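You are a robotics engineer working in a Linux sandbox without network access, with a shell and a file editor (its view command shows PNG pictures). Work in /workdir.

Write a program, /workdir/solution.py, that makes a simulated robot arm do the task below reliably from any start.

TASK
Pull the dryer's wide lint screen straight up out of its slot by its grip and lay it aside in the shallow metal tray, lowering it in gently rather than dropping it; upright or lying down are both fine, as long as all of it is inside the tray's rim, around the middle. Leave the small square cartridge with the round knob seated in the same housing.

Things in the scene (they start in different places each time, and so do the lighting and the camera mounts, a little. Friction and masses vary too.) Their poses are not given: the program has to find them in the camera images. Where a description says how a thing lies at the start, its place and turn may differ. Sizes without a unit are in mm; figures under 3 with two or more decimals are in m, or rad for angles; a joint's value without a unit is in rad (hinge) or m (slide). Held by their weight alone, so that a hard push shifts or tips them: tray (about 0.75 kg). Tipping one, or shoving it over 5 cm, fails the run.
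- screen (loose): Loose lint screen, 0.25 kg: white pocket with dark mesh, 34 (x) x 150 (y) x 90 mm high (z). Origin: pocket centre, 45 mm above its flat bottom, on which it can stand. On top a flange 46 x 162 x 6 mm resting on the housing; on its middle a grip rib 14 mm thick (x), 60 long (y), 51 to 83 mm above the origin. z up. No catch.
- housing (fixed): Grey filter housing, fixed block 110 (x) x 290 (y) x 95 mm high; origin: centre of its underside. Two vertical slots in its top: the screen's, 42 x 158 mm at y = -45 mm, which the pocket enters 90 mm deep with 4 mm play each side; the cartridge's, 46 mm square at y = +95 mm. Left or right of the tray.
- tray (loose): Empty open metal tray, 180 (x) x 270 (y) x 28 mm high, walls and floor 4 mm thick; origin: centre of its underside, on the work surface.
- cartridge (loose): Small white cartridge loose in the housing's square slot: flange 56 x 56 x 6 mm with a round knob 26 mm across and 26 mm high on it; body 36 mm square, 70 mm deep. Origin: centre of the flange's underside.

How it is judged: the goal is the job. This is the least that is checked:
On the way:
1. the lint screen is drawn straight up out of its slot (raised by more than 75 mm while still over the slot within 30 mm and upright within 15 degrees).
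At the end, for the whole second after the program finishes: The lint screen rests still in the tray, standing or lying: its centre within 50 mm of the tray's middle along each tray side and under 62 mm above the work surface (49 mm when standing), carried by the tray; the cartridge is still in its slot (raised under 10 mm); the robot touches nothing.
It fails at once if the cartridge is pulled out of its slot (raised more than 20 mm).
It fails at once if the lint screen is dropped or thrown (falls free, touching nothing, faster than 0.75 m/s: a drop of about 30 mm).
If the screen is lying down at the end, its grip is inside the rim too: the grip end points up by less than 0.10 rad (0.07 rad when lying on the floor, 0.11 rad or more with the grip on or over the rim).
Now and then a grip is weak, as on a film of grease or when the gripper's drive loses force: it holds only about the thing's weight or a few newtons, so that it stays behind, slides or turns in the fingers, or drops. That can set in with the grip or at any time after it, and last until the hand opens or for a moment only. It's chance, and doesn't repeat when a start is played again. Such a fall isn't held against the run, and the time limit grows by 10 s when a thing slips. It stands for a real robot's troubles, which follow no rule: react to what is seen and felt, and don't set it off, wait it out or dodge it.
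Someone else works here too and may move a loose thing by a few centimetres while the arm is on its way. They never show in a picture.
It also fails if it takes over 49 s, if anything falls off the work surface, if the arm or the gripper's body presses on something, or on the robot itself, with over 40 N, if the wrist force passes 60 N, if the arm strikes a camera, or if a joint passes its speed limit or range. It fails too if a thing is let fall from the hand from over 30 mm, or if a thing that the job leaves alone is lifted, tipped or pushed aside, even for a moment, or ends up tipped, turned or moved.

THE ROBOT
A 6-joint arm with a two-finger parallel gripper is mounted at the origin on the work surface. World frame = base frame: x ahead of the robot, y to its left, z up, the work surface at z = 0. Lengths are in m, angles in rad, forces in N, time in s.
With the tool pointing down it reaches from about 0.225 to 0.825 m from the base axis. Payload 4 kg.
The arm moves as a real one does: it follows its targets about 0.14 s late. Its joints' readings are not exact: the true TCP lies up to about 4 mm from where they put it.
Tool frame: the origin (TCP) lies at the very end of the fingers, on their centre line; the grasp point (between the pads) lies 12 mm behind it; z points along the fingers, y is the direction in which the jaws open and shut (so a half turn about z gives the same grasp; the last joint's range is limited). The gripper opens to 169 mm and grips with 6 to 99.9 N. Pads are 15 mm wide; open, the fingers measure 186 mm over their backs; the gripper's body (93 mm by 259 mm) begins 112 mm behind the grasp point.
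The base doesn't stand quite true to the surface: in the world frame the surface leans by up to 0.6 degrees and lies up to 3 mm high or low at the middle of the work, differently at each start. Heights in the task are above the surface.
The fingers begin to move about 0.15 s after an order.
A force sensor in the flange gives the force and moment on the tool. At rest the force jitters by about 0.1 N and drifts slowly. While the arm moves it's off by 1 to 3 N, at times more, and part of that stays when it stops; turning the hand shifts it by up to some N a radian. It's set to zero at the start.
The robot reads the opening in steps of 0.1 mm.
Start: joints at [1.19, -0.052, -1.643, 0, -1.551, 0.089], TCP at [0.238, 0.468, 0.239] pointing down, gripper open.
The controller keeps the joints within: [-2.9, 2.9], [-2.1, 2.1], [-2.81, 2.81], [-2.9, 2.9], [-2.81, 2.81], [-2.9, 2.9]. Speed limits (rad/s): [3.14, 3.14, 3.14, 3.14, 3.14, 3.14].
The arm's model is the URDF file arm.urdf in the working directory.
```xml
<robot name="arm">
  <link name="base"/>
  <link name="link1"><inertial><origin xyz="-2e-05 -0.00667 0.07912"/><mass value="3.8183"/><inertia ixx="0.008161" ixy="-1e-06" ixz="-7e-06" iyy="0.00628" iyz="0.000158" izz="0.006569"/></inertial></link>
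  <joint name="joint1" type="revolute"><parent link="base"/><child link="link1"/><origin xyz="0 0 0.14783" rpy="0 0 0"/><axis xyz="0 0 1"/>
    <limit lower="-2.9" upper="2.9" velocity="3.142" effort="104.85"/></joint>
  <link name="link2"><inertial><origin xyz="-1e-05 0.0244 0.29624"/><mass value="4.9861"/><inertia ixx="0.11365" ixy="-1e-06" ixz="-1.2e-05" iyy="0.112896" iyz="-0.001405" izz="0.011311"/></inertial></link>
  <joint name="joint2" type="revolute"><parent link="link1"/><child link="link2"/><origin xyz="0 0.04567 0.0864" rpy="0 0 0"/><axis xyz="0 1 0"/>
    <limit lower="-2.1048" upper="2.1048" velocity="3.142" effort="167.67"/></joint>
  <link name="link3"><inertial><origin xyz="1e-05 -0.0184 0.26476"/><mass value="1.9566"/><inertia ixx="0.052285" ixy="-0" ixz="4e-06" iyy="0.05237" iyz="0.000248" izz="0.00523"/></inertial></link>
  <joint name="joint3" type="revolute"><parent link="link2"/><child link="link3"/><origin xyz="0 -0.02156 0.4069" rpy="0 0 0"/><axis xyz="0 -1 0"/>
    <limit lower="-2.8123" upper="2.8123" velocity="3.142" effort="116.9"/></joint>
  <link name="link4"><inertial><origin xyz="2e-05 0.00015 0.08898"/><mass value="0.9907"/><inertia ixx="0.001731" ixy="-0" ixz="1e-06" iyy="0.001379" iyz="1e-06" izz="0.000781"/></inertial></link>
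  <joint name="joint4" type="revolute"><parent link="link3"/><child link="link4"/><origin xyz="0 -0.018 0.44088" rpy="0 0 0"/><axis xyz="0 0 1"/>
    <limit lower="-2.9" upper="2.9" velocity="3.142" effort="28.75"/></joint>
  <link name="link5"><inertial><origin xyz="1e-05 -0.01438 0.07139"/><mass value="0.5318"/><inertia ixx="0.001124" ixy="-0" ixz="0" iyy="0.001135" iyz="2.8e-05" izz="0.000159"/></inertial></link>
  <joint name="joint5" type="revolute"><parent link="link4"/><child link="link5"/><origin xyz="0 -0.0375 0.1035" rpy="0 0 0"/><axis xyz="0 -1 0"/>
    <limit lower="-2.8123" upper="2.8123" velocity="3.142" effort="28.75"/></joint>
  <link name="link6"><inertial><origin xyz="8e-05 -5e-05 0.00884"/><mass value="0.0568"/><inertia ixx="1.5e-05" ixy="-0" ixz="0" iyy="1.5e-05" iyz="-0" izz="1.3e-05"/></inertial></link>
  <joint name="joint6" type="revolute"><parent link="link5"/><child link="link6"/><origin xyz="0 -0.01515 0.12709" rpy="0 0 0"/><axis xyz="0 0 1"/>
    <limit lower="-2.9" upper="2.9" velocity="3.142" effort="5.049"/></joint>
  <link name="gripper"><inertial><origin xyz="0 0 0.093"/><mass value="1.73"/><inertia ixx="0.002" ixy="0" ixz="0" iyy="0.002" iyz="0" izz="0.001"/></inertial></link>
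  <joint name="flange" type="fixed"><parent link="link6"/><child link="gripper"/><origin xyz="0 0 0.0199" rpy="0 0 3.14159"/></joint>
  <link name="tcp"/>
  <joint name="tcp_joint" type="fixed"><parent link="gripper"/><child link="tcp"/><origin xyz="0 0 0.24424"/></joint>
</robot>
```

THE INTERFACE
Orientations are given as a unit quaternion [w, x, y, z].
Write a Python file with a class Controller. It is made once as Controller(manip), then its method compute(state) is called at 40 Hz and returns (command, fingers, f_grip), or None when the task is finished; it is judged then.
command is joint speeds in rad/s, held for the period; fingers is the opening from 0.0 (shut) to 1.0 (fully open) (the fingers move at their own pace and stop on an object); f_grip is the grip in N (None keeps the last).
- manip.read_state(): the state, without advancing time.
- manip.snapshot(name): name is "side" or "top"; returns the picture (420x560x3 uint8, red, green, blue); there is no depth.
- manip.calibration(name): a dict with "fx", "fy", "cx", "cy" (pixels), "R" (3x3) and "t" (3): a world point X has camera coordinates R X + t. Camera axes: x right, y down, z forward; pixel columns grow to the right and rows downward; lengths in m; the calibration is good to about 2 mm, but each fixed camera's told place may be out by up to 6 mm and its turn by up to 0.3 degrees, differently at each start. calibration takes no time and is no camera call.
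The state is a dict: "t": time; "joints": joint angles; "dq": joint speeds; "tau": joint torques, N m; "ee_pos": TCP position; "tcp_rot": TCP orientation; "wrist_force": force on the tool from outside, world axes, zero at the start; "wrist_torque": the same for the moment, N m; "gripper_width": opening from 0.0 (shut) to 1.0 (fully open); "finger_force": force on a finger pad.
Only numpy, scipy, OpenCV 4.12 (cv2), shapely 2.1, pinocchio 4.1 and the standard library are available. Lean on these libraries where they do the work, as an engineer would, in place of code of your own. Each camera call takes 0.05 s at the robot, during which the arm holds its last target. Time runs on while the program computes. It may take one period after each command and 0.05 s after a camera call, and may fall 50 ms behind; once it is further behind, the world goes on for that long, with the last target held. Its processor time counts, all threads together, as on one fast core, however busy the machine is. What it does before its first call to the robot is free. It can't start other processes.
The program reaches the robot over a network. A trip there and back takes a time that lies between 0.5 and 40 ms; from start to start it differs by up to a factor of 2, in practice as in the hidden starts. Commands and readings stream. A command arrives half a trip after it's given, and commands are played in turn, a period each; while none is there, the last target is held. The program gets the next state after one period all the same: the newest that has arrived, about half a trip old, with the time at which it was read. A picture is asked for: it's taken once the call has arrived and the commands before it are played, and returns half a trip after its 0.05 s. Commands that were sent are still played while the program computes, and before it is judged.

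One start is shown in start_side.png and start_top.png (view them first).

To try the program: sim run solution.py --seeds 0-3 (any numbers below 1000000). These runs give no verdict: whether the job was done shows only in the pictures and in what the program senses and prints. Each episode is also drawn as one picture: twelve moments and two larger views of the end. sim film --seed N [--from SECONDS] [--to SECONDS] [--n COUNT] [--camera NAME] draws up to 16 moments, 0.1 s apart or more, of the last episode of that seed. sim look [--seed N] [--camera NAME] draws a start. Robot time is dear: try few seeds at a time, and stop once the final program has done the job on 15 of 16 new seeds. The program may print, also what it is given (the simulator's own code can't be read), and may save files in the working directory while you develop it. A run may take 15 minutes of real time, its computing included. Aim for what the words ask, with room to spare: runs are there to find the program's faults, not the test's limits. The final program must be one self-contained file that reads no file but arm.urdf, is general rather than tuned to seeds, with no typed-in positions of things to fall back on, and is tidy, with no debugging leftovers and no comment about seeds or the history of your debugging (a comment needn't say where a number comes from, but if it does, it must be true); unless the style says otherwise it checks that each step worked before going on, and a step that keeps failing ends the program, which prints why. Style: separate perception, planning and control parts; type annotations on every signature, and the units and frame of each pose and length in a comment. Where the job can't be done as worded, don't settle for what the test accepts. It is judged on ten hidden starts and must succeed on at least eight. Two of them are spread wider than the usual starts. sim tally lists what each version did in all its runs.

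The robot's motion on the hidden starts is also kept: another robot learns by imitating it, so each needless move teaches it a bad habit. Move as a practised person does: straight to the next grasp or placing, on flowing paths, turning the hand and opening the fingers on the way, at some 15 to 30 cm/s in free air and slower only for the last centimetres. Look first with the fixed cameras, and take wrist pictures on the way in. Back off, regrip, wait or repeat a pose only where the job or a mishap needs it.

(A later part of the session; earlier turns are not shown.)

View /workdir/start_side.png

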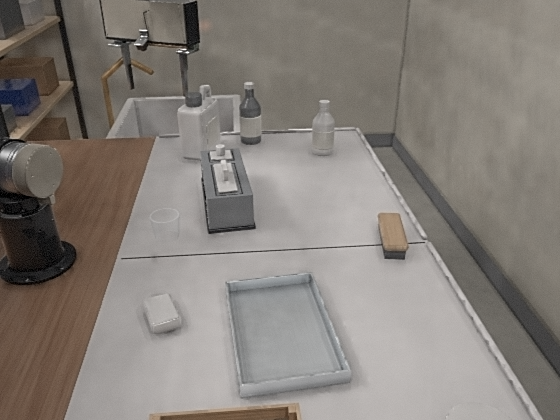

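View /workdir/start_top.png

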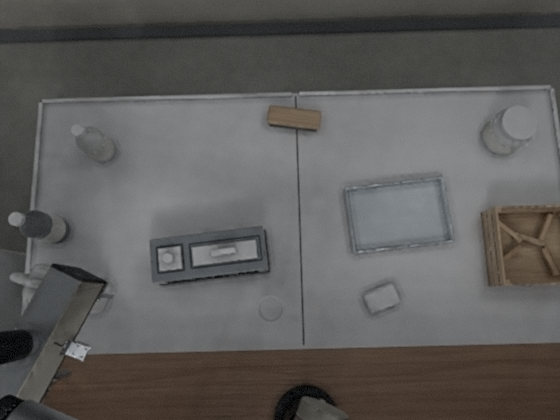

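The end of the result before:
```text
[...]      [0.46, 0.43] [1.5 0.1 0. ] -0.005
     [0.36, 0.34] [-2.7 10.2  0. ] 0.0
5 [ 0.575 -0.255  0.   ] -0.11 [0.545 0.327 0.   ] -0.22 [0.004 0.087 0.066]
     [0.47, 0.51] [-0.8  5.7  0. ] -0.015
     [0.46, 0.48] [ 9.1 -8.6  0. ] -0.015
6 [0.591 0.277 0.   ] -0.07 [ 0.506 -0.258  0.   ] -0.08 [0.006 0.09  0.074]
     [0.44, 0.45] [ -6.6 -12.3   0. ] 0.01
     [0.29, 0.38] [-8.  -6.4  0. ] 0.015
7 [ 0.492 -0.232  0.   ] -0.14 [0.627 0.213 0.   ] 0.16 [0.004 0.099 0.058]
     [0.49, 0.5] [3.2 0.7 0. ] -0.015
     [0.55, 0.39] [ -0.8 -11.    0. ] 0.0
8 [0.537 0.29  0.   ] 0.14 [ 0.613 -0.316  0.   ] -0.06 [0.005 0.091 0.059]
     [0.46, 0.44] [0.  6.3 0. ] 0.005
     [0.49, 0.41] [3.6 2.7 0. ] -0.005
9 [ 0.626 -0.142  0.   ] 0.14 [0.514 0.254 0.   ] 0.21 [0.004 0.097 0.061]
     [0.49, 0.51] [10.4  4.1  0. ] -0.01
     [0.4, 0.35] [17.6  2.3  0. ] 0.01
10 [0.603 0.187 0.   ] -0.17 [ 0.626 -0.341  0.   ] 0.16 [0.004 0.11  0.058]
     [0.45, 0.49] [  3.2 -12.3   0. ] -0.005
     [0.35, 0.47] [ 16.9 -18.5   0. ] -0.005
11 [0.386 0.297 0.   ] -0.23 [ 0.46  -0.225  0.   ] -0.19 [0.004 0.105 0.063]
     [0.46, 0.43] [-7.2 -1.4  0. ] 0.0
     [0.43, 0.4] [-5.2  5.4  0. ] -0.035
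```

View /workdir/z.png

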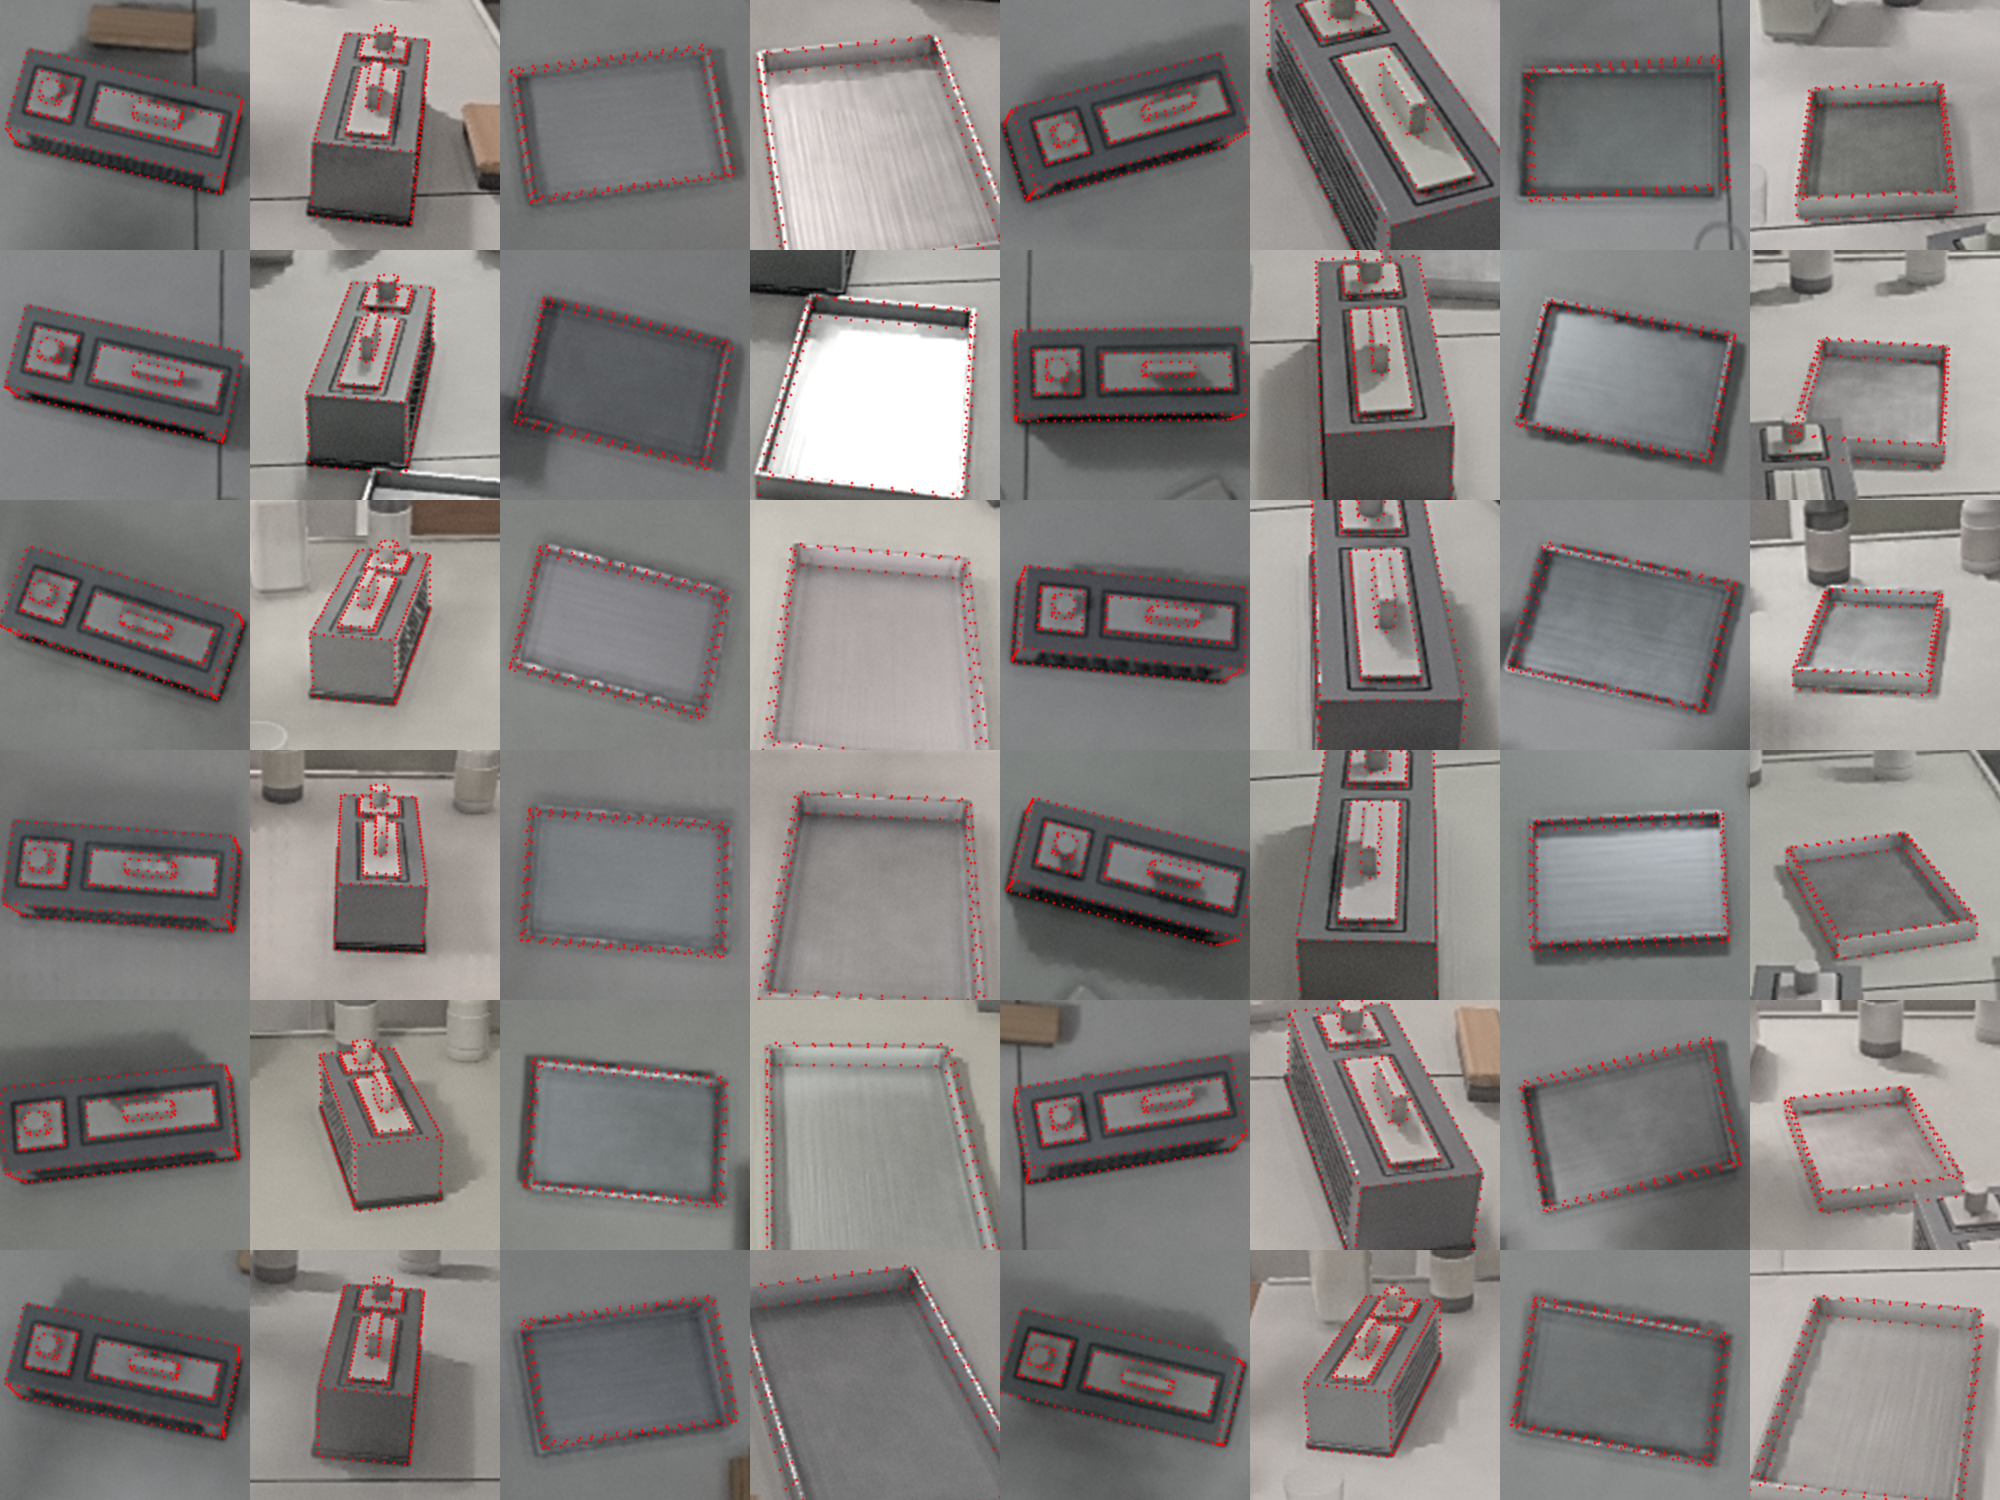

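```bash
cd /workdir; cat > p_plan.py <<'E'

# ======================================================================================
# Planning
# ======================================================================================
# A "hand" is a TCP pose as six numbers, world frame: x, y, z in m, then in rad the tilt from
# straight down (a rotation vector's x and y) and the unwrapped heading of the tool's x axis.

PERIOD = 0.025  # s
FREE_SPEED, SLOT_SPEED, NEAR_SPEED, TOUCH_SPEED = 0.28, 0.15, 0.06, 0.02  # m/s
ACCELERATION = 0.9  # m/s^2
TURN_LENGTH = 0.2  # m of path that a rad of turning counts as
POINT_DOWN = np.diag([1.0, -1.0, -1.0])


def hand_pose(hand: Array) -> Pose:
    """The tool frame of a hand."""
    turn = Rotation.from_rotvec([hand[3], hand[4], 0.0]) * Rotation.from_rotvec(hand[5] * UP)
    return Pose(hand[:3], turn.as_matrix() @ POINT_DOWN)


def as_hand(tool: Pose, near: float) -> Array:
    """The hand of a tool frame, with its heading unwrapped to lie close to near (rad)."""
    tilt = Rotation.align_vectors(tool.rot[:, 2], -UP)[0]
    ahead = tilt.inv().apply(tool.rot[:, 0])
    heading = near + (np.arctan2(ahead[1], ahead[0]) - near + np.pi) % (2 * np.pi) - np.pi
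    return np.concatenate([tool.pos, tilt.as_rotvec()[:2], [heading]])


def shifted(hand: Array, offset: Array) -> Array:
    """The hand moved by an offset in m, world."""
    return np.concatenate([hand[:3] + offset, hand[3:]])


def at_height(hand: Array, z: float) -> Array:
    """The hand moved straight up or down to z m, world."""
    return shifted(hand, (z - hand[2]) * UP)


@dataclass(frozen=True)
class Waypoint:
    """A corner of a path."""

    hand: Array
    speed: float  # m/s, on the way to it
    blend: float = 0.0  # m before and after it over which the corner is rounded


def trajectory(start: Array, waypoints: Sequence[Waypoint], start_speed: float = 0.0) -> Array:
    """One hand per period along the rounded path, from start_speed (m/s) to rest."""
    metric = np.repeat([1.0, TURN_LENGTH], 3)
    corners = np.array([start] + [w.hand for w in waypoints]) * metric
    lengths = np.linalg.norm(np.diff(corners, axis=0), axis=1) + 1e-6
    marks = np.concatenate([[0.0], np.cumsum(lengths)])
    s = np.linspace(0.0, marks[-1], int(marks[-1] / 0.001) + 3)
    path = np.column_stack([np.interp(s, marks, column) for column in corners.T])
    limit = np.array([w.speed for w in waypoints])[np.searchsorted(marks[1:-1], s)]
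    bends = np.diff(np.diff(corners, axis=0) / lengths[:, None], axis=0)
    for mark, bend, waypoint in zip(marks[1:], bends, waypoints):
        blend = min(waypoint.blend, mark, marks[-1] - mark) + 1e-6
        inside = np.maximum(blend - np.abs(s - mark), 0.0)
        path += np.outer(inside ** 2 / (4 * blend), bend)
        corner_speed = np.sqrt(2 * ACCELERATION * (blend + 0.001) / (np.linalg.norm(bend) + 1e-9))
        limit = np.where(np.abs(s - mark) <= blend + 0.001, np.minimum(limit, corner_speed), limit)
    limit[0], limit[-1] = start_speed, 0.0
    ramp = 2 * ACCELERATION * s
    speeding = np.minimum.accumulate(limit ** 2 - ramp) + ramp
    braking = np.minimum.accumulate((limit ** 2 + ramp)[::-1])[::-1] - ramp
    speed = np.sqrt(np.maximum(np.minimum(speeding, braking), 0.0))
    times = np.concatenate([[0.0], np.cumsum(2 * np.diff(s) / (speed[1:] + speed[:-1]))])
    ticks = np.arange(PERIOD, times[-1] + PERIOD, PERIOD)
    return np.column_stack([np.interp(ticks, times, column) for column in path.T]) / metric


class Kinematics:
    """The arm's model."""

    def __init__(self) -> None:
        self.model = pin.buildModelFromUrdf("arm.urdf")
        self.data = self.model.createData()
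        self.tcp = self.model.getFrameId("tcp")

    def forward(self, joints: Array) -> Pose:
        """The tool frame at the joint angles (rad)."""
        pin.framesForwardKinematics(self.model, self.data, joints)
        frame = self.data.oMf[self.tcp]
        return Pose(frame.translation.copy(), frame.rotation.copy())

    def inverse(self, tool: Pose, joints: Array) -> Array:
        """Joint angles (rad) for a tool frame, found from angles close by."""
        for _ in range(3):
            now = self.forward(joints)
            error = np.concatenate([tool.pos - now.pos, pin.log3(tool.rot @ now.rot.T)])
            jacobian = pin.computeFrameJacobian(self.model, self.data, joints, self.tcp, pin.LOCAL_WORLD_ALIGNED)
            joints = joints + np.linalg.solve(jacobian.T @ jacobian + 1e-4 * np.eye(6), jacobian.T @ error)
        return np.clip(joints, self.model.lowerPositionLimit + 0.03, self.model.upperPositionLimit - 0.03)

E
cat > p_try.py <<'E'
class Controller:
    def __init__(s,m):
        s.kin=Kinematics(); s.manip=m; s.script=s.run(); s.q=None; s.opening=0.169; s.grip=20.
    def compute(s,st):
        s.state=st
        if s.q is None:
            s.q=np.array(st['joints']); s.hand=as_hand(s.kin.forward(s.q),s.q[0]-s.q[5])
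        h=next(s.script,None)
        if h is None: return None
        s.hand=h
        v=np.clip((s.kin.inverse(hand_pose(h),s.q)-s.q)/PERIOD,-2.5,2.5); s.q=s.q+v*PERIOD
        return v,s.opening/0.169,s.grip
    def look(s,cams=CAMERAS): return [View(s.manip.snapshot(c),s.manip.calibration(c)) for c in cams]
    def run(s):
        V=s.look(); h=find_housing(V,[]).pose; t=find_tray(V,[Body(LOADED_HOUSING,h)]).pose
        g=np.r_[h.to_world(SCREEN_SEAT+0.060*UP),0,0,h.yaw+np.pi/2]
        p=np.r_[t.pos+0.109*UP,0,0,t.yaw+np.pi/2]
        s.opening=0.055
        yield from trajectory(s.hand,[Waypoint(at_height(g,.235),FREE_SPEED,.08),Waypoint(shifted(g,.03*UP),FREE_SPEED),Waypoint(shifted(g,.005*UP),NEAR_SPEED),Waypoint(g,.03)])
        s.opening=0; s.grip=12.
        s.look()
        f0=s.state['wrist_force'].copy(); ax=hand_pose(g).rot[:,1]
        for i in range(36):
            f=(s.state['wrist_force']-f0)@ax
            yield shifted(s.hand,ax*np.clip(np.sign(f)*max(abs(f)-2.5,0)*.002,-.02,.02)*PERIOD)
        s.grip=20.
        g=s.hand
        yield from trajectory(g,[Waypoint(shifted(g,.09*UP),SLOT_SPEED),Waypoint(shifted(g,.145*UP),FREE_SPEED,.03),Waypoint(at_height(p,.255),FREE_SPEED,.06),Waypoint(shifted(p,.045*UP),FREE_SPEED)])
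        s.look()
        F=[]
        for h in trajectory(s.hand,[Waypoint(shifted(p,.01*UP),NEAR_SPEED),Waypoint(shifted(p,-.02*UP),TOUCH_SPEED)]):
            F.append(s.state['wrist_force'][2])
            if len(F)>10 and F[-1]-np.median(F[-20:])>2.5: break
            yield h
        h=at_height(s.hand,s.state['ee_pos'][2])
        for i in range(10): yield h
        s.opening=.055
        for i in range(20): yield h
        yield from trajectory(h,[Waypoint(shifted(h,.07*UP),FREE_SPEED)])
        s.look()
E
cat > p_log.py <<'E'

import pickle as _pk, time as _tm
_Base=Controller
class _M:
    def __init__(s,m,o): s.m=m; s.o=o
    def snapshot(s,c):
        im=s.m.snapshot(c); s.o._pics.append((s.o._log[-1]['t'],c,im,s.m.calibration(c),s.m.read_state())); return im
    def __getattr__(s,n): return getattr(s.m,n)
class Controller(_Base):
    def __init__(s,m):
        s._log=[]; s._pics=[]; super().__init__(_M(m,s)); s._n=f"data/r_{_tm.time_ns()}.pkl"; print("LOG",s._n); s._sv=False
    def _save(s): _pk.dump((s._log,s._pics),open(s._n,'wb'))
    def compute(s,st):
        s._log.append(dict(st))
        try: r=super().compute(st)
        except Exception:
            s._save(); raise
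        s._log[-1].update(hand=s.hand.copy(),op=s.opening)
        if r is None: s._save()
        elif not s._sv and (np.linalg.norm(st['wrist_force'])>40 or st['t']>47): s._save(); s._sv=True
        if r is not None and '_inject' in globals(): r=_inject(s,st,r)
        return r
E
cat > run.sh <<'E'
#!/bin/bash
# usage: run.sh prog seeds
sim run $1 --seeds $2 | tee out.txt | grep -v LOG
awk '/^seed/{s=$2; sub(":","",s)} /LOG/{print $2, "data/run" s ".pkl"}' out.txt | while read a b; do mv $a $b; done
E
chmod +x run.sh
cat > dump.py <<'E'
import pickle,sys,numpy as np
np.set_printoptions(suppress=True,linewidth=200,precision=1,floatmode='fixed')
L,P=pickle.load(open(f'data/run{sys.argv[1]}.pkl','rb'))
a,b,k=float(sys.argv[2]),float(sys.argv[3]),int(sys.argv[4])
for s in [s for s in L if a<=s['t']<=b][::k]:
    print(f"{s['t']:.3f}",s['ee_pos']*1e3,(s['hand'][:3]-s['ee_pos'])*1e3,'F',s['wrist_force'],'M',s['wrist_torque']*10,f"w {s['gripper_width']*169:.1f} {s['op']*1e3:.0f} ff {s['finger_force']:.1f}")
E
cat p_head.py p_perc.py p_plan.py p_try.py p_log.py > dev.py; ./run.sh dev.py 9-10; python dump.py 9 0 20 3; ls pics; python -c "import matplotlib"
```

```text
seed 9: ran (13.5 s, 0.14 s of it while the program computed)
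  peaks (forces smoothed over 0.04 s; joint_speed as a share of its limit): {'wrist_N': 4.42, 'joint_speed': 0.27}; upsets: ['tray was moved 22 mm at 8.3 s']
  printed:
seed 10: ran (11.79 s, 0.15 s of it while the program computed)
  peaks (forces smoothed over 0.04 s; joint_speed as a share of its limit): {'wrist_N': 7.36, 'joint_speed': 0.23}
  printed:
seed 9 drawn, picture: /workdir/pics/film_14_9.png
seed 10 drawn, picture: /workdir/pics/film_14_10.png
2 run
0.000 [235.3 468.1 237.2] [ 0.3 -0.4 -0.0] F [0.0 0.0 0.0] M [ 0.0 -0.0 -0.0] w 169.0 55 ff 0.0
0.333 [235.3 468.1 237.2] [ 2.3 -3.8 -0.0] F [ 0.1 -0.1 -0.2] M [0.1 0.0 0.1] w 169.0 55 ff 0.0
0.408 [236.0 468.0 237.8] [  6.4 -11.5  -0.7] F [-0.7 -0.2 -0.0] M [0.4 0.8 0.1] w 169.0 55 ff 0.0
0.483 [238.6 465.2 238.4] [ 11.2 -20.9  -1.3] F [-1.6  1.2  0.1] M [ 1.4  0.9 -0.0] w 160.4 55 ff 0.0
0.558 [243.6 457.9 238.5] [ 16.0 -29.8  -1.4] F [-1.4  1.6 -0.5] M [ 1.3  0.4 -0.1] w 143.6 55 ff 0.0
0.633 [250.9 446.3 238.5] [ 19.5 -36.0  -1.5] F [-1.5  2.2 -0.2] M [ 1.0  0.5 -0.3] w 125.0 55 ff 0.0
0.708 [260.3 431.2 238.6] [ 20.8 -38.6  -1.6] F [-1.2  1.0 -0.1] M [ 0.5  0.3 -0.2] w 106.2 55 ff 0.0
0.783 [270.7 414.2 238.7] [ 21.1 -39.4  -1.8] F [-0.6  1.0 -0.2] M [ 0.1  0.3 -0.2] w 87.3 55 ff 0.0
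0.858 [281.5 396.7 238.7] [ 21.1 -39.6  -1.9] F [ 0.4  1.1 -0.1] M [ 0.2  0.1 -0.0] w 68.3 55 ff 0.0
0.933 [292.2 378.8 238.7] [ 21.1 -39.5  -2.0] F [ 0.5  0.0 -0.0] M [ 0.0 -0.1  0.1] w 57.8 55 ff 0.0
1.008 [302.8 360.7 238.7] [ 21.3 -39.1  -2.0] F [-0.6  0.1 -1.1] M [-0.1 -0.0 -0.0] w 55.6 55 ff 0.0
1.083 [313.1 342.3 238.6] [ 21.7 -38.5  -2.0] F [-1.1  0.7 -0.5] M [-0.0 -0.2 -0.1] w 55.1 55 ff 0.0
1.158 [323.8 324.5 238.6] [ 21.7 -38.4  -2.0] F [-0.3 -0.1 -1.1] M [ 0.1 -0.1 -0.1] w 55.1 55 ff 0.0
1.233 [334.5 306.7 238.5] [ 21.8 -38.4  -2.0] F [-0.8  0.8 -1.3] M [-0.1 -0.2 -0.1] w 55.1 55 ff 0.0
1.308 [345.3 288.9 238.5] [ 21.8 -38.3  -2.0] F [ 0.6  1.1 -1.2] M [ 0.0 -0.0 -0.2] w 55.1 55 ff 0.0
1.383 [356.0 271.1 238.4] [ 21.8 -38.3  -2.0] F [ 0.3  1.2 -1.0] M [-0.0 -0.0 -0.2] w 55.1 55 ff 0.0
1.458 [366.7 253.4 238.4] [ 21.8 -38.3  -2.0] F [ 0.3  1.7 -0.7] M [-0.1 -0.1 -0.1] w 55.1 55 ff 0.0
1.533 [377.4 235.6 238.3] [ 21.9 -38.2  -2.0] F [ 0.2  0.6 -1.0] M [ 0.2 -0.1 -0.1] w 55.1 55 ff 0.0
1.608 [388.0 217.8 238.3] [ 22.0 -38.2  -2.1] F [ 0.1  0.7 -0.2] M [ 0.0 -0.2 -0.1] w 55.1 55 ff 0.0
1.683 [398.1 199.5 237.7] [ 22.7 -37.7  -1.5] F [-0.2  0.7  0.6] M [-0.1 -0.2 -0.2] w 55.1 55 ff 0.0
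1.758 [407.3 181.0 236.8] [ 24.2 -36.9  -0.7] F [-1.1 -0.2 -0.6] M [-0.9  1.6 -0.2] w 55.1 55 ff 0.0
1.833 [417.5 163.2 236.6] [ 24.7 -36.8  -0.6] F [ 0.4  0.2 -0.6] M [ 0.1 -0.0 -0.2] w 55.1 55 ff 0.0
1.908 [428.2 145.5 236.6] [ 24.8 -36.9  -0.6] F [-0.5  1.0  0.0] M [-0.1 -0.0 -0.2] w 55.1 55 ff 0.0
1.983 [438.8 127.8 236.5] [ 24.9 -37.0  -0.6] F [ 0.8  1.3 -0.8] M [ 0.0 -0.1 -0.3] w 55.1 55 ff 0.0
2.058 [449.5 110.2 236.5] [ 25.0 -37.0  -0.7] F [ 0.2  1.8 -0.5] M [-0.0 -0.1 -0.1] w 55.1 55 ff 0.0
2.133 [460.1  92.5 236.5] [ 25.1 -37.1  -0.7] F [ 0.4  1.9 -0.3] M [-0.1 -0.0  0.1] w 55.1 55 ff 0.0
2.208 [470.8  74.9 236.5] [ 25.2 -37.2  -0.7] F [ 0.2  2.6 -0.5] M [ 0.0 -0.1 -0.4] w 55.1 55 ff 0.0
2.283 [481.4  57.2 236.5] [ 25.3 -37.3  -0.8] F [-0.6  1.3 -0.2] M [ 0.1 -0.1 -0.3] w 55.1 55 ff 0.0
2.358 [492.1  39.6 236.4] [ 25.3 -37.4  -0.8] F [-0.0  1.6  0.3] M [-0.1 -0.1 -0.3] w 55.1 55 ff 0.0
2.433 [502.8  21.9 236.4] [ 25.4 -37.5  -0.9] F [ 0.2  3.0 -0.6] M [-0.1 -0.1 -0.3] w 55.1 55 ff 0.0
2.508 [513.5   4.3 236.4] [ 25.5 -37.6  -0.9] F [-0.1  1.2 -0.6] M [-0.1 -0.2 -0.4] w 55.1 55 ff 0.0
2.583 [524.1 -13.4 236.4] [ 25.5 -37.7  -1.0] F [ 0.1  1.6 -0.1] M [-0.0 -0.2 -0.3] w 55.1 55 ff 0.0
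2.658 [534.8 -31.1 236.4] [ 25.6 -37.7  -1.0] F [0.5 1.9 0.2] M [-0.0 -0.1 -0.3] w 55.1 55 ff 0.0
2.733 [545.5 -48.8 236.4] [ 25.6 -37.8  -1.1] F [0.0 2.6 0.0] M [-0.1 -0.0 -0.4] w 55.1 55 ff 0.0
2.808 [556.4 -66.5 236.4] [ 25.5 -37.8  -1.1] F [-0.0  2.0 -0.2] M [-0.1 -0.0 -0.3] w 55.1 55 ff 0.0
2.883 [567.6 -84.2 236.4] [ 25.1 -37.8  -1.2] F [0.4 3.4 0.4] M [-0.2  0.1 -0.3] w 55.1 55 ff 0.0
2.958 [ 578.8 -102.0  236.4] [ 23.6 -36.2  -3.2] F [0.0 2.4 0.4] M [-0.1 -0.2 -0.5] w 55.1 55 ff 0.0
3.033 [ 589.5 -119.7  236.0] [ 21.3 -32.3  -7.5] F [-0.4  2.2  0.4] M [ 0.0 -0.2 -0.3] w 55.1 55 ff 0.0
3.108 [ 599.8 -137.4  234.1] [ 17.9 -26.1 -12.9] F [ 2.9  1.1 -0.7] M [-1.8 -4.3 -0.3] w 55.1 55 ff 0.0
3.183 [ 607.4 -151.9  229.8] [ 15.9 -20.7 -18.8] F [0.6 2.0 0.1] M [-0.6 -0.1 -0.2] w 55.1 55 ff 0.0
3.258 [ 614.4 -163.9  222.8] [ 13.0 -15.6 -24.7] F [0.3 1.8 0.5] M [-0.8 -0.4 -0.2] w 55.1 55 ff 0.0
3.333 [ 620.3 -173.6  213.0] [  9.9 -10.4 -30.7] F [0.9 1.3 1.7] M [-0.9 -0.1 -0.3] w 55.1 55 ff 0.0
3.408 [ 625.4 -180.8  201.3] [  6.0  -5.3 -35.7] F [0.0 1.4 0.7] M [-0.8  0.3 -0.2] w 55.1 55 ff 0.0
3.483 [ 630.1 -185.9  187.6] [  1.5  -0.6 -36.0] F [-0.6  1.3 -0.3] M [-0.9 -0.6 -0.3] w 55.1 55 ff 0.0
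3.558 [ 631.8 -188.4  172.0] [ -0.2   2.0 -29.6] F [-0.1  2.0 -1.8] M [-0.7 -0.3 -0.4] w 55.1 55 ff 0.0
3.633 [ 632.2 -189.3  158.3] [ -0.6   2.8 -20.8] F [ 0.0  2.2 -1.1] M [-0.4  0.1 -0.2] w 55.1 55 ff 0.0
3.708 [ 632.2 -189.3  148.2] [ -0.5   2.9 -15.3] F [-0.5  1.5 -1.2] M [-0.0 -0.1 -0.3] w 55.1 55 ff 0.0
3.783 [ 632.0 -189.3  141.5] [ -0.3   2.9 -13.1] F [ 0.2  2.2 -1.3] M [-0.1  0.0 -0.3] w 55.1 55 ff 0.0
3.858 [ 631.6 -189.2  136.3] [  0.1   2.8 -12.3] F [ 0.1  1.7 -0.0] M [-0.1 -0.1 -0.1] w 55.1 55 ff 0.0
3.933 [ 631.5 -189.2  131.4] [  0.1   2.8 -12.0] F [-0.1  2.8 -0.1] M [-0.3  0.0 -0.3] w 55.1 55 ff 0.0
4.008 [ 631.7 -189.3  126.6] [ -0.1   2.8 -11.3] F [ 0.1  3.1 -0.4] M [-0.2  0.0 -0.3] w 55.1 55 ff 0.0
4.083 [ 631.8 -189.4  121.9] [-0.2  2.9 -9.0] F [ 0.4  3.0 -1.0] M [-0.1 -0.0 -0.4] w 55.1 55 ff 0.0
4.158 [ 631.8 -189.4  117.9] [-0.1  3.0 -7.0] F [-0.3  1.9 -0.6] M [-0.1  0.1 -0.4] w 55.1 55 ff 0.0
4.233 [ 631.9 -189.3  115.0] [-0.2  2.9 -5.0] F [-0.1  2.3 -0.1] M [-0.2  0.1 -0.3] w 55.1 55 ff 0.0
4.433 [ 632.1 -189.1  111.6] [-0.5  2.6 -1.6] F [-0.8  3.1 -0.2] M [-0.2  0.0 -0.4] w 55.1 0 ff 0.0
4.508 [ 632.2 -189.0  111.5] [-0.6  2.6 -1.5] F [-0.6  2.8 -0.1] M [-0.2  0.1 -0.5] w 55.1 0 ff 0.0
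4.583 [ 632.3 -189.0  111.5] [-0.6  2.5 -1.5] F [-0.5  2.7  0.1] M [-0.3  0.1 -0.5] w 51.0 0 ff 0.0
4.658 [ 632.3 -188.9  111.4] [-0.6  2.5 -1.4] F [-0.6  2.6  0.3] M [-0.2  0.0 -0.3] w 35.5 0 ff 0.0
4.733 [ 632.9 -189.0  111.5] [-1.3  2.5 -1.5] F [-0.8  4.5  1.4] M [ 5.0 -2.9 -0.2] w 17.3 0 ff 1.2
4.808 [ 634.2 -189.2  111.5] [-2.5  2.8 -1.5] F [0.4 3.1 1.4] M [ 0.9 -0.1 -0.5] w 13.9 0 ff 12.0
4.883 [ 634.2 -189.2  111.5] [-2.5  2.8 -1.5] F [-0.0  2.8  1.1] M [ 0.1 -0.4 -0.5] w 13.9 0 ff 12.0
4.958 [ 634.2 -189.2  111.5] [-2.5  2.8 -1.5] F [0.2 2.6 0.8] M [-0.2 -1.6 -0.4] w 13.9 0 ff 12.0
5.033 [ 634.2 -189.2  111.5] [-2.5  2.8 -1.5] F [0.2 2.6 0.8] M [-0.1 -1.3 -0.3] w 13.9 0 ff 12.0
5.108 [ 634.2 -189.2  111.5] [-2.5  2.8 -1.5] F [0.3 2.7 0.9] M [-0.4 -1.3 -0.3] w 13.9 0 ff 12.0
5.183 [ 634.2 -189.2  111.5] [-2.5  2.8 -1.5] F [0.2 2.7 0.7] M [-0.2 -1.2 -0.4] w 13.9 0 ff 12.0
5.258 [ 634.2 -189.2  111.5] [-2.5  2.8 -1.5] F [0.1 2.7 0.8] M [-0.3 -1.4 -0.4] w 13.9 0 ff 12.0
5.333 [ 634.2 -189.2  111.5] [-2.5  2.8  1.1] F [0.3 2.7 0.8] M [-0.2 -1.5 -0.2] w 13.9 0 ff 20.0
5.408 [ 634.2 -189.2  111.5] [-2.5  2.8  8.6] F [1.0 2.4 0.8] M [-0.5 -2.8 -0.3] w 13.9 0 ff 20.0
5.483 [ 632.3 -188.8  111.9] [-0.7  2.3 19.4] F [ 0.1  2.2 -4.2] M [-0.1 -1.5 -0.3] w 13.9 0 ff 20.0
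5.558 [ 631.4 -188.3  116.9] [ 0.2  1.8 25.6] F [ 2.1  2.9 -4.1] M [ 0.7 -6.2 -0.1] w 13.8 0 ff 20.0
5.633 [ 631.4 -187.5  127.2] [ 0.3  1.0 26.5] F [ 0.8  2.3 -2.7] M [ 0.4 -1.9 -0.1] w 13.5 0 ff 19.9
5.708 [ 631.7 -187.1  139.6] [-0.1  0.6 25.4] F [ 0.3  1.7 -0.6] M [ 0.5  0.0 -0.3] w 3.7 0 ff 0.0
5.783 [ 631.9 -187.9  152.1] [-0.2  1.5 24.1] F [-0.2  1.6 -0.7] M [-0.1 -0.0 -0.3] w 0.7 0 ff 0.0
5.858 [ 631.9 -188.8  164.1] [-0.2  2.4 23.4] F [-0.3  2.5 -1.2] M [ 0.0 -0.1 -0.3] w 0.4 0 ff 0.0
5.933 [ 631.6 -189.5  175.8] [ 0.0  3.1 23.0] F [-0.5  2.1 -0.3] M [-0.5  0.1 -0.4] w 0.4 0 ff 0.0
6.008 [ 631.4 -189.4  187.2] [ 0.3  3.0 24.9] F [ 0.7  2.6 -1.0] M [-0.0 -0.0 -0.3] w 0.4 0 ff 0.0
6.083 [ 631.0 -189.4  198.8] [ 0.6  3.0 29.2] F [ 0.2  2.4 -1.3] M [-0.0  0.2 -0.1] w 0.4 0 ff 0.0
6.158 [ 631.0 -189.4  212.2] [-0.0  5.5 28.1] F [ 0.6  1.8 -2.0] M [ 0.0  0.1 -0.2] w 0.4 0 ff 0.0
6.233 [ 631.1 -189.3  226.6] [-1.8 11.6 22.3] F [0.1 1.3 0.1] M [-0.6 -0.2 -0.2] w 0.4 0 ff 0.0
6.308 [ 631.4 -187.4  239.0] [-4.7 19.3 14.8] F [-0.0  0.9  0.4] M [-0.9 -0.0 -0.2] w 0.4 0 ff 0.0
6.383 [ 629.9 -181.7  248.0] [-6.7 26.9  7.0] F [ 0.0  1.0 -0.1] M [-1.1 -0.2 -0.2] w 0.4 0 ff 0.0
6.458 [ 627.9 -172.4  254.5] [-9.4 35.1  0.5] F [0.4 0.7 0.8] M [-1.2  0.1 -0.1] w 0.4 0 ff 0.0
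6.533 [ 625.3 -159.2  257.5] [-12.2  42.2  -2.5] F [0.2 1.8 0.2] M [-1.4 -0.5 -0.4] w 0.4 0 ff 0.0
6.608 [ 620.2 -141.9  257.8] [-12.5  45.1  -2.8] F [ 0.5  1.9 -1.3] M [-0.6 -0.2 -0.2] w 0.4 0 ff 0.0
6.683 [ 614.4 -122.3  258.0] [-12.1  45.8  -3.0] F [-0.4  2.2 -1.3] M [-0.2  0.1 -0.2] w 0.4 0 ff 0.0
6.758 [ 608.8 -102.1  258.1] [-11.9  45.8  -3.1] F [ 0.3  2.0 -1.2] M [ 0.0  0.0 -0.4] w 0.4 0 ff 0.0
6.833 [603.1 -81.7 258.2] [-11.6  45.7  -3.2] F [-0.1  2.6 -0.7] M [-0.0 -0.1 -0.2] w 0.4 0 ff 0.0
6.908 [597.6 -61.4 258.3] [-11.5  45.7  -3.3] F [ 0.3  2.0 -0.5] M [-0.0  0.0 -0.2] w 0.4 0 ff 0.0
6.983 [592.3 -41.1 258.3] [-11.6  45.7  -3.3] F [-0.8  2.7 -0.1] M [ 0.1 -0.0 -0.3] w 0.4 0 ff 0.0
7.058 [586.9 -20.8 258.3] [-11.6  45.7  -3.3] F [-0.0  2.0 -0.1] M [-0.1 -0.0 -0.3] w 0.4 0 ff 0.0
7.133 [581.6  -0.5 258.3] [-11.7  45.7  -3.3] F [-0.2  2.4 -0.8] M [-0.1  0.0 -0.4] w 0.4 0 ff 0.0
7.208 [576.2  19.8 258.3] [-11.8  45.7  -3.3] F [ 0.2  1.5 -0.3] M [ 0.2  0.0 -0.2] w 0.4 0 ff 0.0
7.283 [570.9  40.1 258.3] [-11.8  45.7  -3.3] F [-0.1  1.2 -1.0] M [-0.1 -0.1 -0.2] w 0.4 0 ff 0.0
7.358 [565.6  60.3 258.3] [-11.9  45.7  -3.3] F [-0.4  1.0 -0.4] M [-0.0 -0.2 -0.3] w 0.4 0 ff 0.0
7.433 [560.2  80.6 258.3] [-12.0  45.7  -3.3] F [-0.1  1.7 -0.5] M [-0.1  0.2 -0.2] w 0.4 0 ff 0.0
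7.508 [554.9 100.9 258.3] [-12.0  45.7  -3.3] F [-0.6  1.8 -0.6] M [-0.0  0.1 -0.3] w 0.4 0 ff 0.0
7.583 [549.5 121.2 258.3] [-12.1  45.6  -3.3] F [-0.7  2.0 -0.4] M [-0.1  0.0 -0.3] w 0.4 0 ff 0.0
7.658 [544.2 141.5 258.3] [-12.2  45.6  -3.3] F [-1.0  1.8 -0.1] M [-0.0  0.1 -0.3] w 0.4 0 ff 0.0
7.733 [538.7 161.8 258.3] [-12.0  45.0  -3.9] F [0.2 2.0 0.0] M [ 0.0 -0.2 -0.2] w 0.4 0 ff 0.0
7.808 [532.5 181.8 257.9] [-10.2  41.5  -7.3] F [ 0.3  2.7 -0.9] M [-0.0 -0.1 -0.3] w 0.4 0 ff 0.0
7.883 [526.4 201.8 256.5] [ -7.5  34.5 -13.3] F [-1.0  3.8 -0.4] M [ 0.9  0.4 -0.3] w 0.4 0 ff 0.0
7.958 [522.4 219.0 253.8] [ -6.0  26.7 -21.7] F [-0.3  3.8  0.6] M [ 0.8  0.4 -0.3] w 0.4 0 ff 0.0
8.033 [520.2 233.2 248.3] [ -5.5  18.4 -31.0] F [-0.5  3.4  0.7] M [ 1.1  0.3 -0.4] w 0.4 0 ff 0.0
8.108 [518.7 243.7 237.5] [ -4.5  10.4 -38.6] F [-1.5  4.0  1.1] M [ 1.0  0.2 -0.3] w 0.4 0 ff 0.0
8.183 [517.1 250.1 222.6] [ -3.0   4.1 -42.4] F [-0.5  3.3  0.3] M [ 0.9  0.5 -0.4] w 0.4 0 ff 0.0
8.258 [516.3 253.2 205.1] [ -2.2   1.0 -38.6] F [0.4 2.5 0.0] M [ 0.5  0.2 -0.3] w 0.4 0 ff 0.0
8.333 [515.7 254.1 187.6] [ -1.6   0.1 -29.9] F [-0.1  2.9 -0.7] M [-0.1  0.2 -0.4] w 0.4 0 ff 0.0
8.408 [515.1 254.0 173.5] [ -1.0   0.2 -19.2] F [-0.5  3.1 -2.4] M [ 0.0  0.0 -0.4] w 0.4 0 ff 0.0
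8.608 [514.9 253.9 157.5] [-0.8  0.3 -4.7] F [-0.6  3.2 -0.6] M [-0.2  0.2 -0.3] w 0.4 0 ff 0.0
8.683 [515.3 254.1 156.5] [-1.2  0.1 -8.0] F [-0.3  3.0  0.2] M [-0.0 -0.0 -0.4] w 0.4 0 ff 0.0
8.758 [515.7 254.1 154.6] [ -1.6   0.1 -10.6] F [-0.4  3.0  0.3] M [ 0.1 -0.1 -0.3] w 0.4 0 ff 0.0
8.833 [515.9 253.8 150.8] [ -1.7   0.3 -11.3] F [-0.3  2.7  0.1] M [-0.2 -0.0 -0.2] w 0.4 0 ff 0.0
8.908 [515.9 253.6 146.3] [ -1.7   0.6 -11.3] F [ 0.5  2.5 -0.2] M [-0.1 -0.0 -0.2] w 0.4 0 ff 0.0
8.983 [515.9 253.3 141.6] [ -1.8   0.8 -11.1] F [ 0.2  2.5 -0.9] M [-0.0  0.0 -0.3] w 0.4 0 ff 0.0
9.058 [515.9 253.2 137.0] [ -1.8   1.0 -11.0] F [-0.9  2.4 -0.3] M [-0.1  0.1 -0.4] w 0.4 0 ff 0.0
9.133 [516.0 253.1 132.4] [ -1.9   1.1 -10.9] F [-0.8  2.2 -0.2] M [-0.1  0.2 -0.2] w 0.4 0 ff 0.0
9.208 [516.1 252.9 127.9] [-2.0  1.2 -9.9] F [-0.3  2.5  0.4] M [-0.2  0.1 -0.4] w 0.4 0 ff 0.0
9.283 [516.1 252.9 123.5] [-2.0  1.3 -7.0] F [-0.2  2.7 -1.1] M [-0.0 -0.1 -0.3] w 0.4 0 ff 0.0
9.358 [516.0 252.8 120.2] [-1.9  1.3 -5.2] F [-0.3  3.0 -1.0] M [-0.2  0.1 -0.3] w 0.4 0 ff 0.0
9.433 [516.1 252.9 118.2] [-2.0  1.3 -4.6] F [-0.4  2.5 -0.5] M [-0.1  0.1 -0.3] w 0.4 0 ff 0.0
9.508 [516.2 252.8 116.6] [-2.1  1.3 -4.6] F [ 0.0  2.0 -0.3] M [-0.1  0.0 -0.2] w 0.4 0 ff 0.0
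9.583 [516.3 252.9 115.1] [-2.2  1.3 -4.6] F [-0.9  2.4 -0.1] M [-0.2  0.2 -0.4] w 0.4 0 ff 0.0
9.658 [516.3 252.9 113.6] [-2.2  1.3 -4.6] F [-0.4  2.5  0.1] M [-0.1  0.0 -0.3] w 0.4 0 ff 0.0
9.733 [516.3 252.9 112.1] [-2.2  1.3 -4.6] F [-0.6  2.7  0.2] M [-0.1  0.0 -0.5] w 0.4 0 ff 0.0
9.808 [516.3 252.9 110.6] [-2.2  1.3 -4.6] F [-0.2  2.5  0.1] M [-0.1  0.1 -0.3] w 0.4 0 ff 0.0
9.883 [516.3 252.9 109.1] [-2.2  1.3 -4.5] F [0.1 2.3 0.1] M [-0.3  0.1 -0.1] w 0.4 0 ff 0.0
9.958 [516.3 252.9 107.6] [-2.1  1.3 -4.5] F [ 0.1  2.8 -0.5] M [-0.2 -0.0 -0.3] w 0.4 0 ff 0.0
10.033 [516.3 252.9 106.1] [-2.1  1.3 -4.5] F [-0.2  2.7 -0.8] M [-0.1 -0.1 -0.5] w 0.4 0 ff 0.0
10.108 [516.3 252.9 104.5] [-2.1  1.3 -4.5] F [-0.6  2.6  0.1] M [-0.1  0.1 -0.3] w 0.4 0 ff 0.0
10.183 [516.3 252.9 103.0] [-2.1  1.3 -4.5] F [0.1 3.1 0.1] M [-0.2  0.1 -0.2] w 0.4 0 ff 0.0
10.258 [516.3 252.9 101.5] [-2.1  1.3 -4.5] F [-0.1  3.0 -0.2] M [-0.3  0.1 -0.3] w 0.4 0 ff 0.0
10.333 [516.3 252.9 100.0] [-2.1  1.3 -4.5] F [-0.0  2.6 -0.6] M [-0.1  0.2 -0.2] w 0.4 0 ff 0.0
10.408 [516.3 252.9  98.5] [-2.2  1.3 -4.5] F [-0.1  2.6 -0.2] M [-0.2 -0.1 -0.3] w 0.4 0 ff 0.0
10.483 [516.3 252.9  97.0] [-2.1  1.3 -4.5] F [-0.4  2.9 -0.4] M [-0.1  0.0 -0.4] w 0.4 0 ff 0.0
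10.558 [516.3 252.9  95.5] [-2.2  1.3 -4.5] F [-0.3  2.9 -0.1] M [-0.3  0.2 -0.4] w 0.4 0 ff 0.0
10.633 [516.3 252.9  94.0] [-2.2  1.3 -4.3] F [-0.5  2.5 -0.6] M [-0.1  0.1 -0.4] w 0.4 0 ff 0.0
10.708 [516.3 252.9  92.5] [-2.1  1.3 -3.5] F [-0.3  2.4 -0.4] M [-0.1  0.1 -0.3] w 0.4 0 ff 0.0
10.783 [516.2 252.9  91.3] [-2.1  1.3  0.4] F [-0.3  2.3 -0.3] M [-0.2  0.2 -0.2] w 0.4 0 ff 0.0
10.858 [516.3 252.9  91.1] [-2.1  1.3  0.6] F [-0.2  2.7  1.0] M [-0.2 -0.1 -0.5] w 0.4 0 ff 0.0
10.933 [516.2 252.8  91.0] [-2.1  1.3  0.7] F [-0.5  2.5  0.4] M [-0.1  0.1 -0.4] w 0.4 0 ff 0.0
11.008 [515.9 252.6  91.0] [-1.7  1.5  0.7] F [-0.5  2.7 -0.2] M [-0.3  0.1 -0.4] w 0.4 55 ff 0.0
11.083 [515.6 252.5  91.0] [-1.5  1.7  0.7] F [-0.4  2.4 -0.2] M [-0.0  0.0 -0.3] w 0.4 55 ff 0.0
11.158 [515.4 252.4  91.0] [-1.3  1.8  0.7] F [-0.8  2.6 -0.2] M [-0.1  0.1 -0.3] w 0.4 55 ff 0.0
11.233 [515.3 252.3  91.0] [-1.2  1.9  0.7] F [-0.5  2.5 -0.2] M [-0.1  0.1 -0.3] w 9.1 55 ff 0.0
11.308 [515.4 252.3  91.2] [-1.3  1.8  0.5] F [-0.7  2.5 -0.1] M [-0.1  0.0 -0.4] w 25.8 55 ff 0.0
11.383 [515.6 252.5  91.5] [-1.5  1.7  0.2] F [-0.6  2.3 -0.3] M [-0.2  0.1 -0.2] w 44.3 55 ff 0.0
11.458 [515.8 252.6  91.9] [-1.7  1.6 -0.2] F [-0.1  2.6 -0.3] M [-0.1  0.1 -0.2] w 52.8 55 ff 0.0
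11.533 [516.0 252.7  92.3] [-1.9  1.5  0.6] F [-0.1  2.5 -0.4] M [-0.1 -0.0 -0.2] w 54.5 55 ff 0.0
11.608 [516.0 252.7  92.7] [-1.9  1.4  6.1] F [-0.5  2.3 -0.7] M [ 0.0 -0.1 -0.2] w 54.9 55 ff 0.0
11.683 [515.8 252.6  94.5] [-1.7  1.5 15.2] F [-1.0  2.5 -2.5] M [ 0.0 -0.1 -0.3] w 54.9 55 ff 0.0
11.758 [515.7 252.5 100.2] [-1.6  1.6 25.6] F [-0.4  2.9 -2.7] M [-0.1 -0.0 -0.4] w 54.9 55 ff 0.0
11.833 [515.8 252.6 110.6] [-1.6  1.6 31.6] F [-0.2  3.1 -2.2] M [ 0.0  0.1 -0.3] w 55.1 55 ff 0.0
11.908 [516.1 252.8 125.4] [-2.0  1.4 28.3] F [-0.6  2.4 -0.6] M [-0.1 -0.1 -0.3] w 55.1 55 ff 0.0
11.983 [516.7 253.1 140.7] [-2.6  1.1 19.5] F [0.3 3.2 0.8] M [ 0.1 -0.0 -0.3] w 55.1 55 ff 0.0
12.058 [517.0 253.2 152.6] [-2.9  0.9  9.1] F [-0.3  2.3  0.4] M [ 0.0 -0.1 -0.2] w 55.1 55 ff 0.0
film_14_10.png
film_14_9.png
look_1.png
look_2.png
look_3.png
look_4.png
Traceback (most recent call last):
  File "<string>", line 1, in <module>
    import matplotlib
ModuleNotFoundError: No module named 'matplotlib'
```

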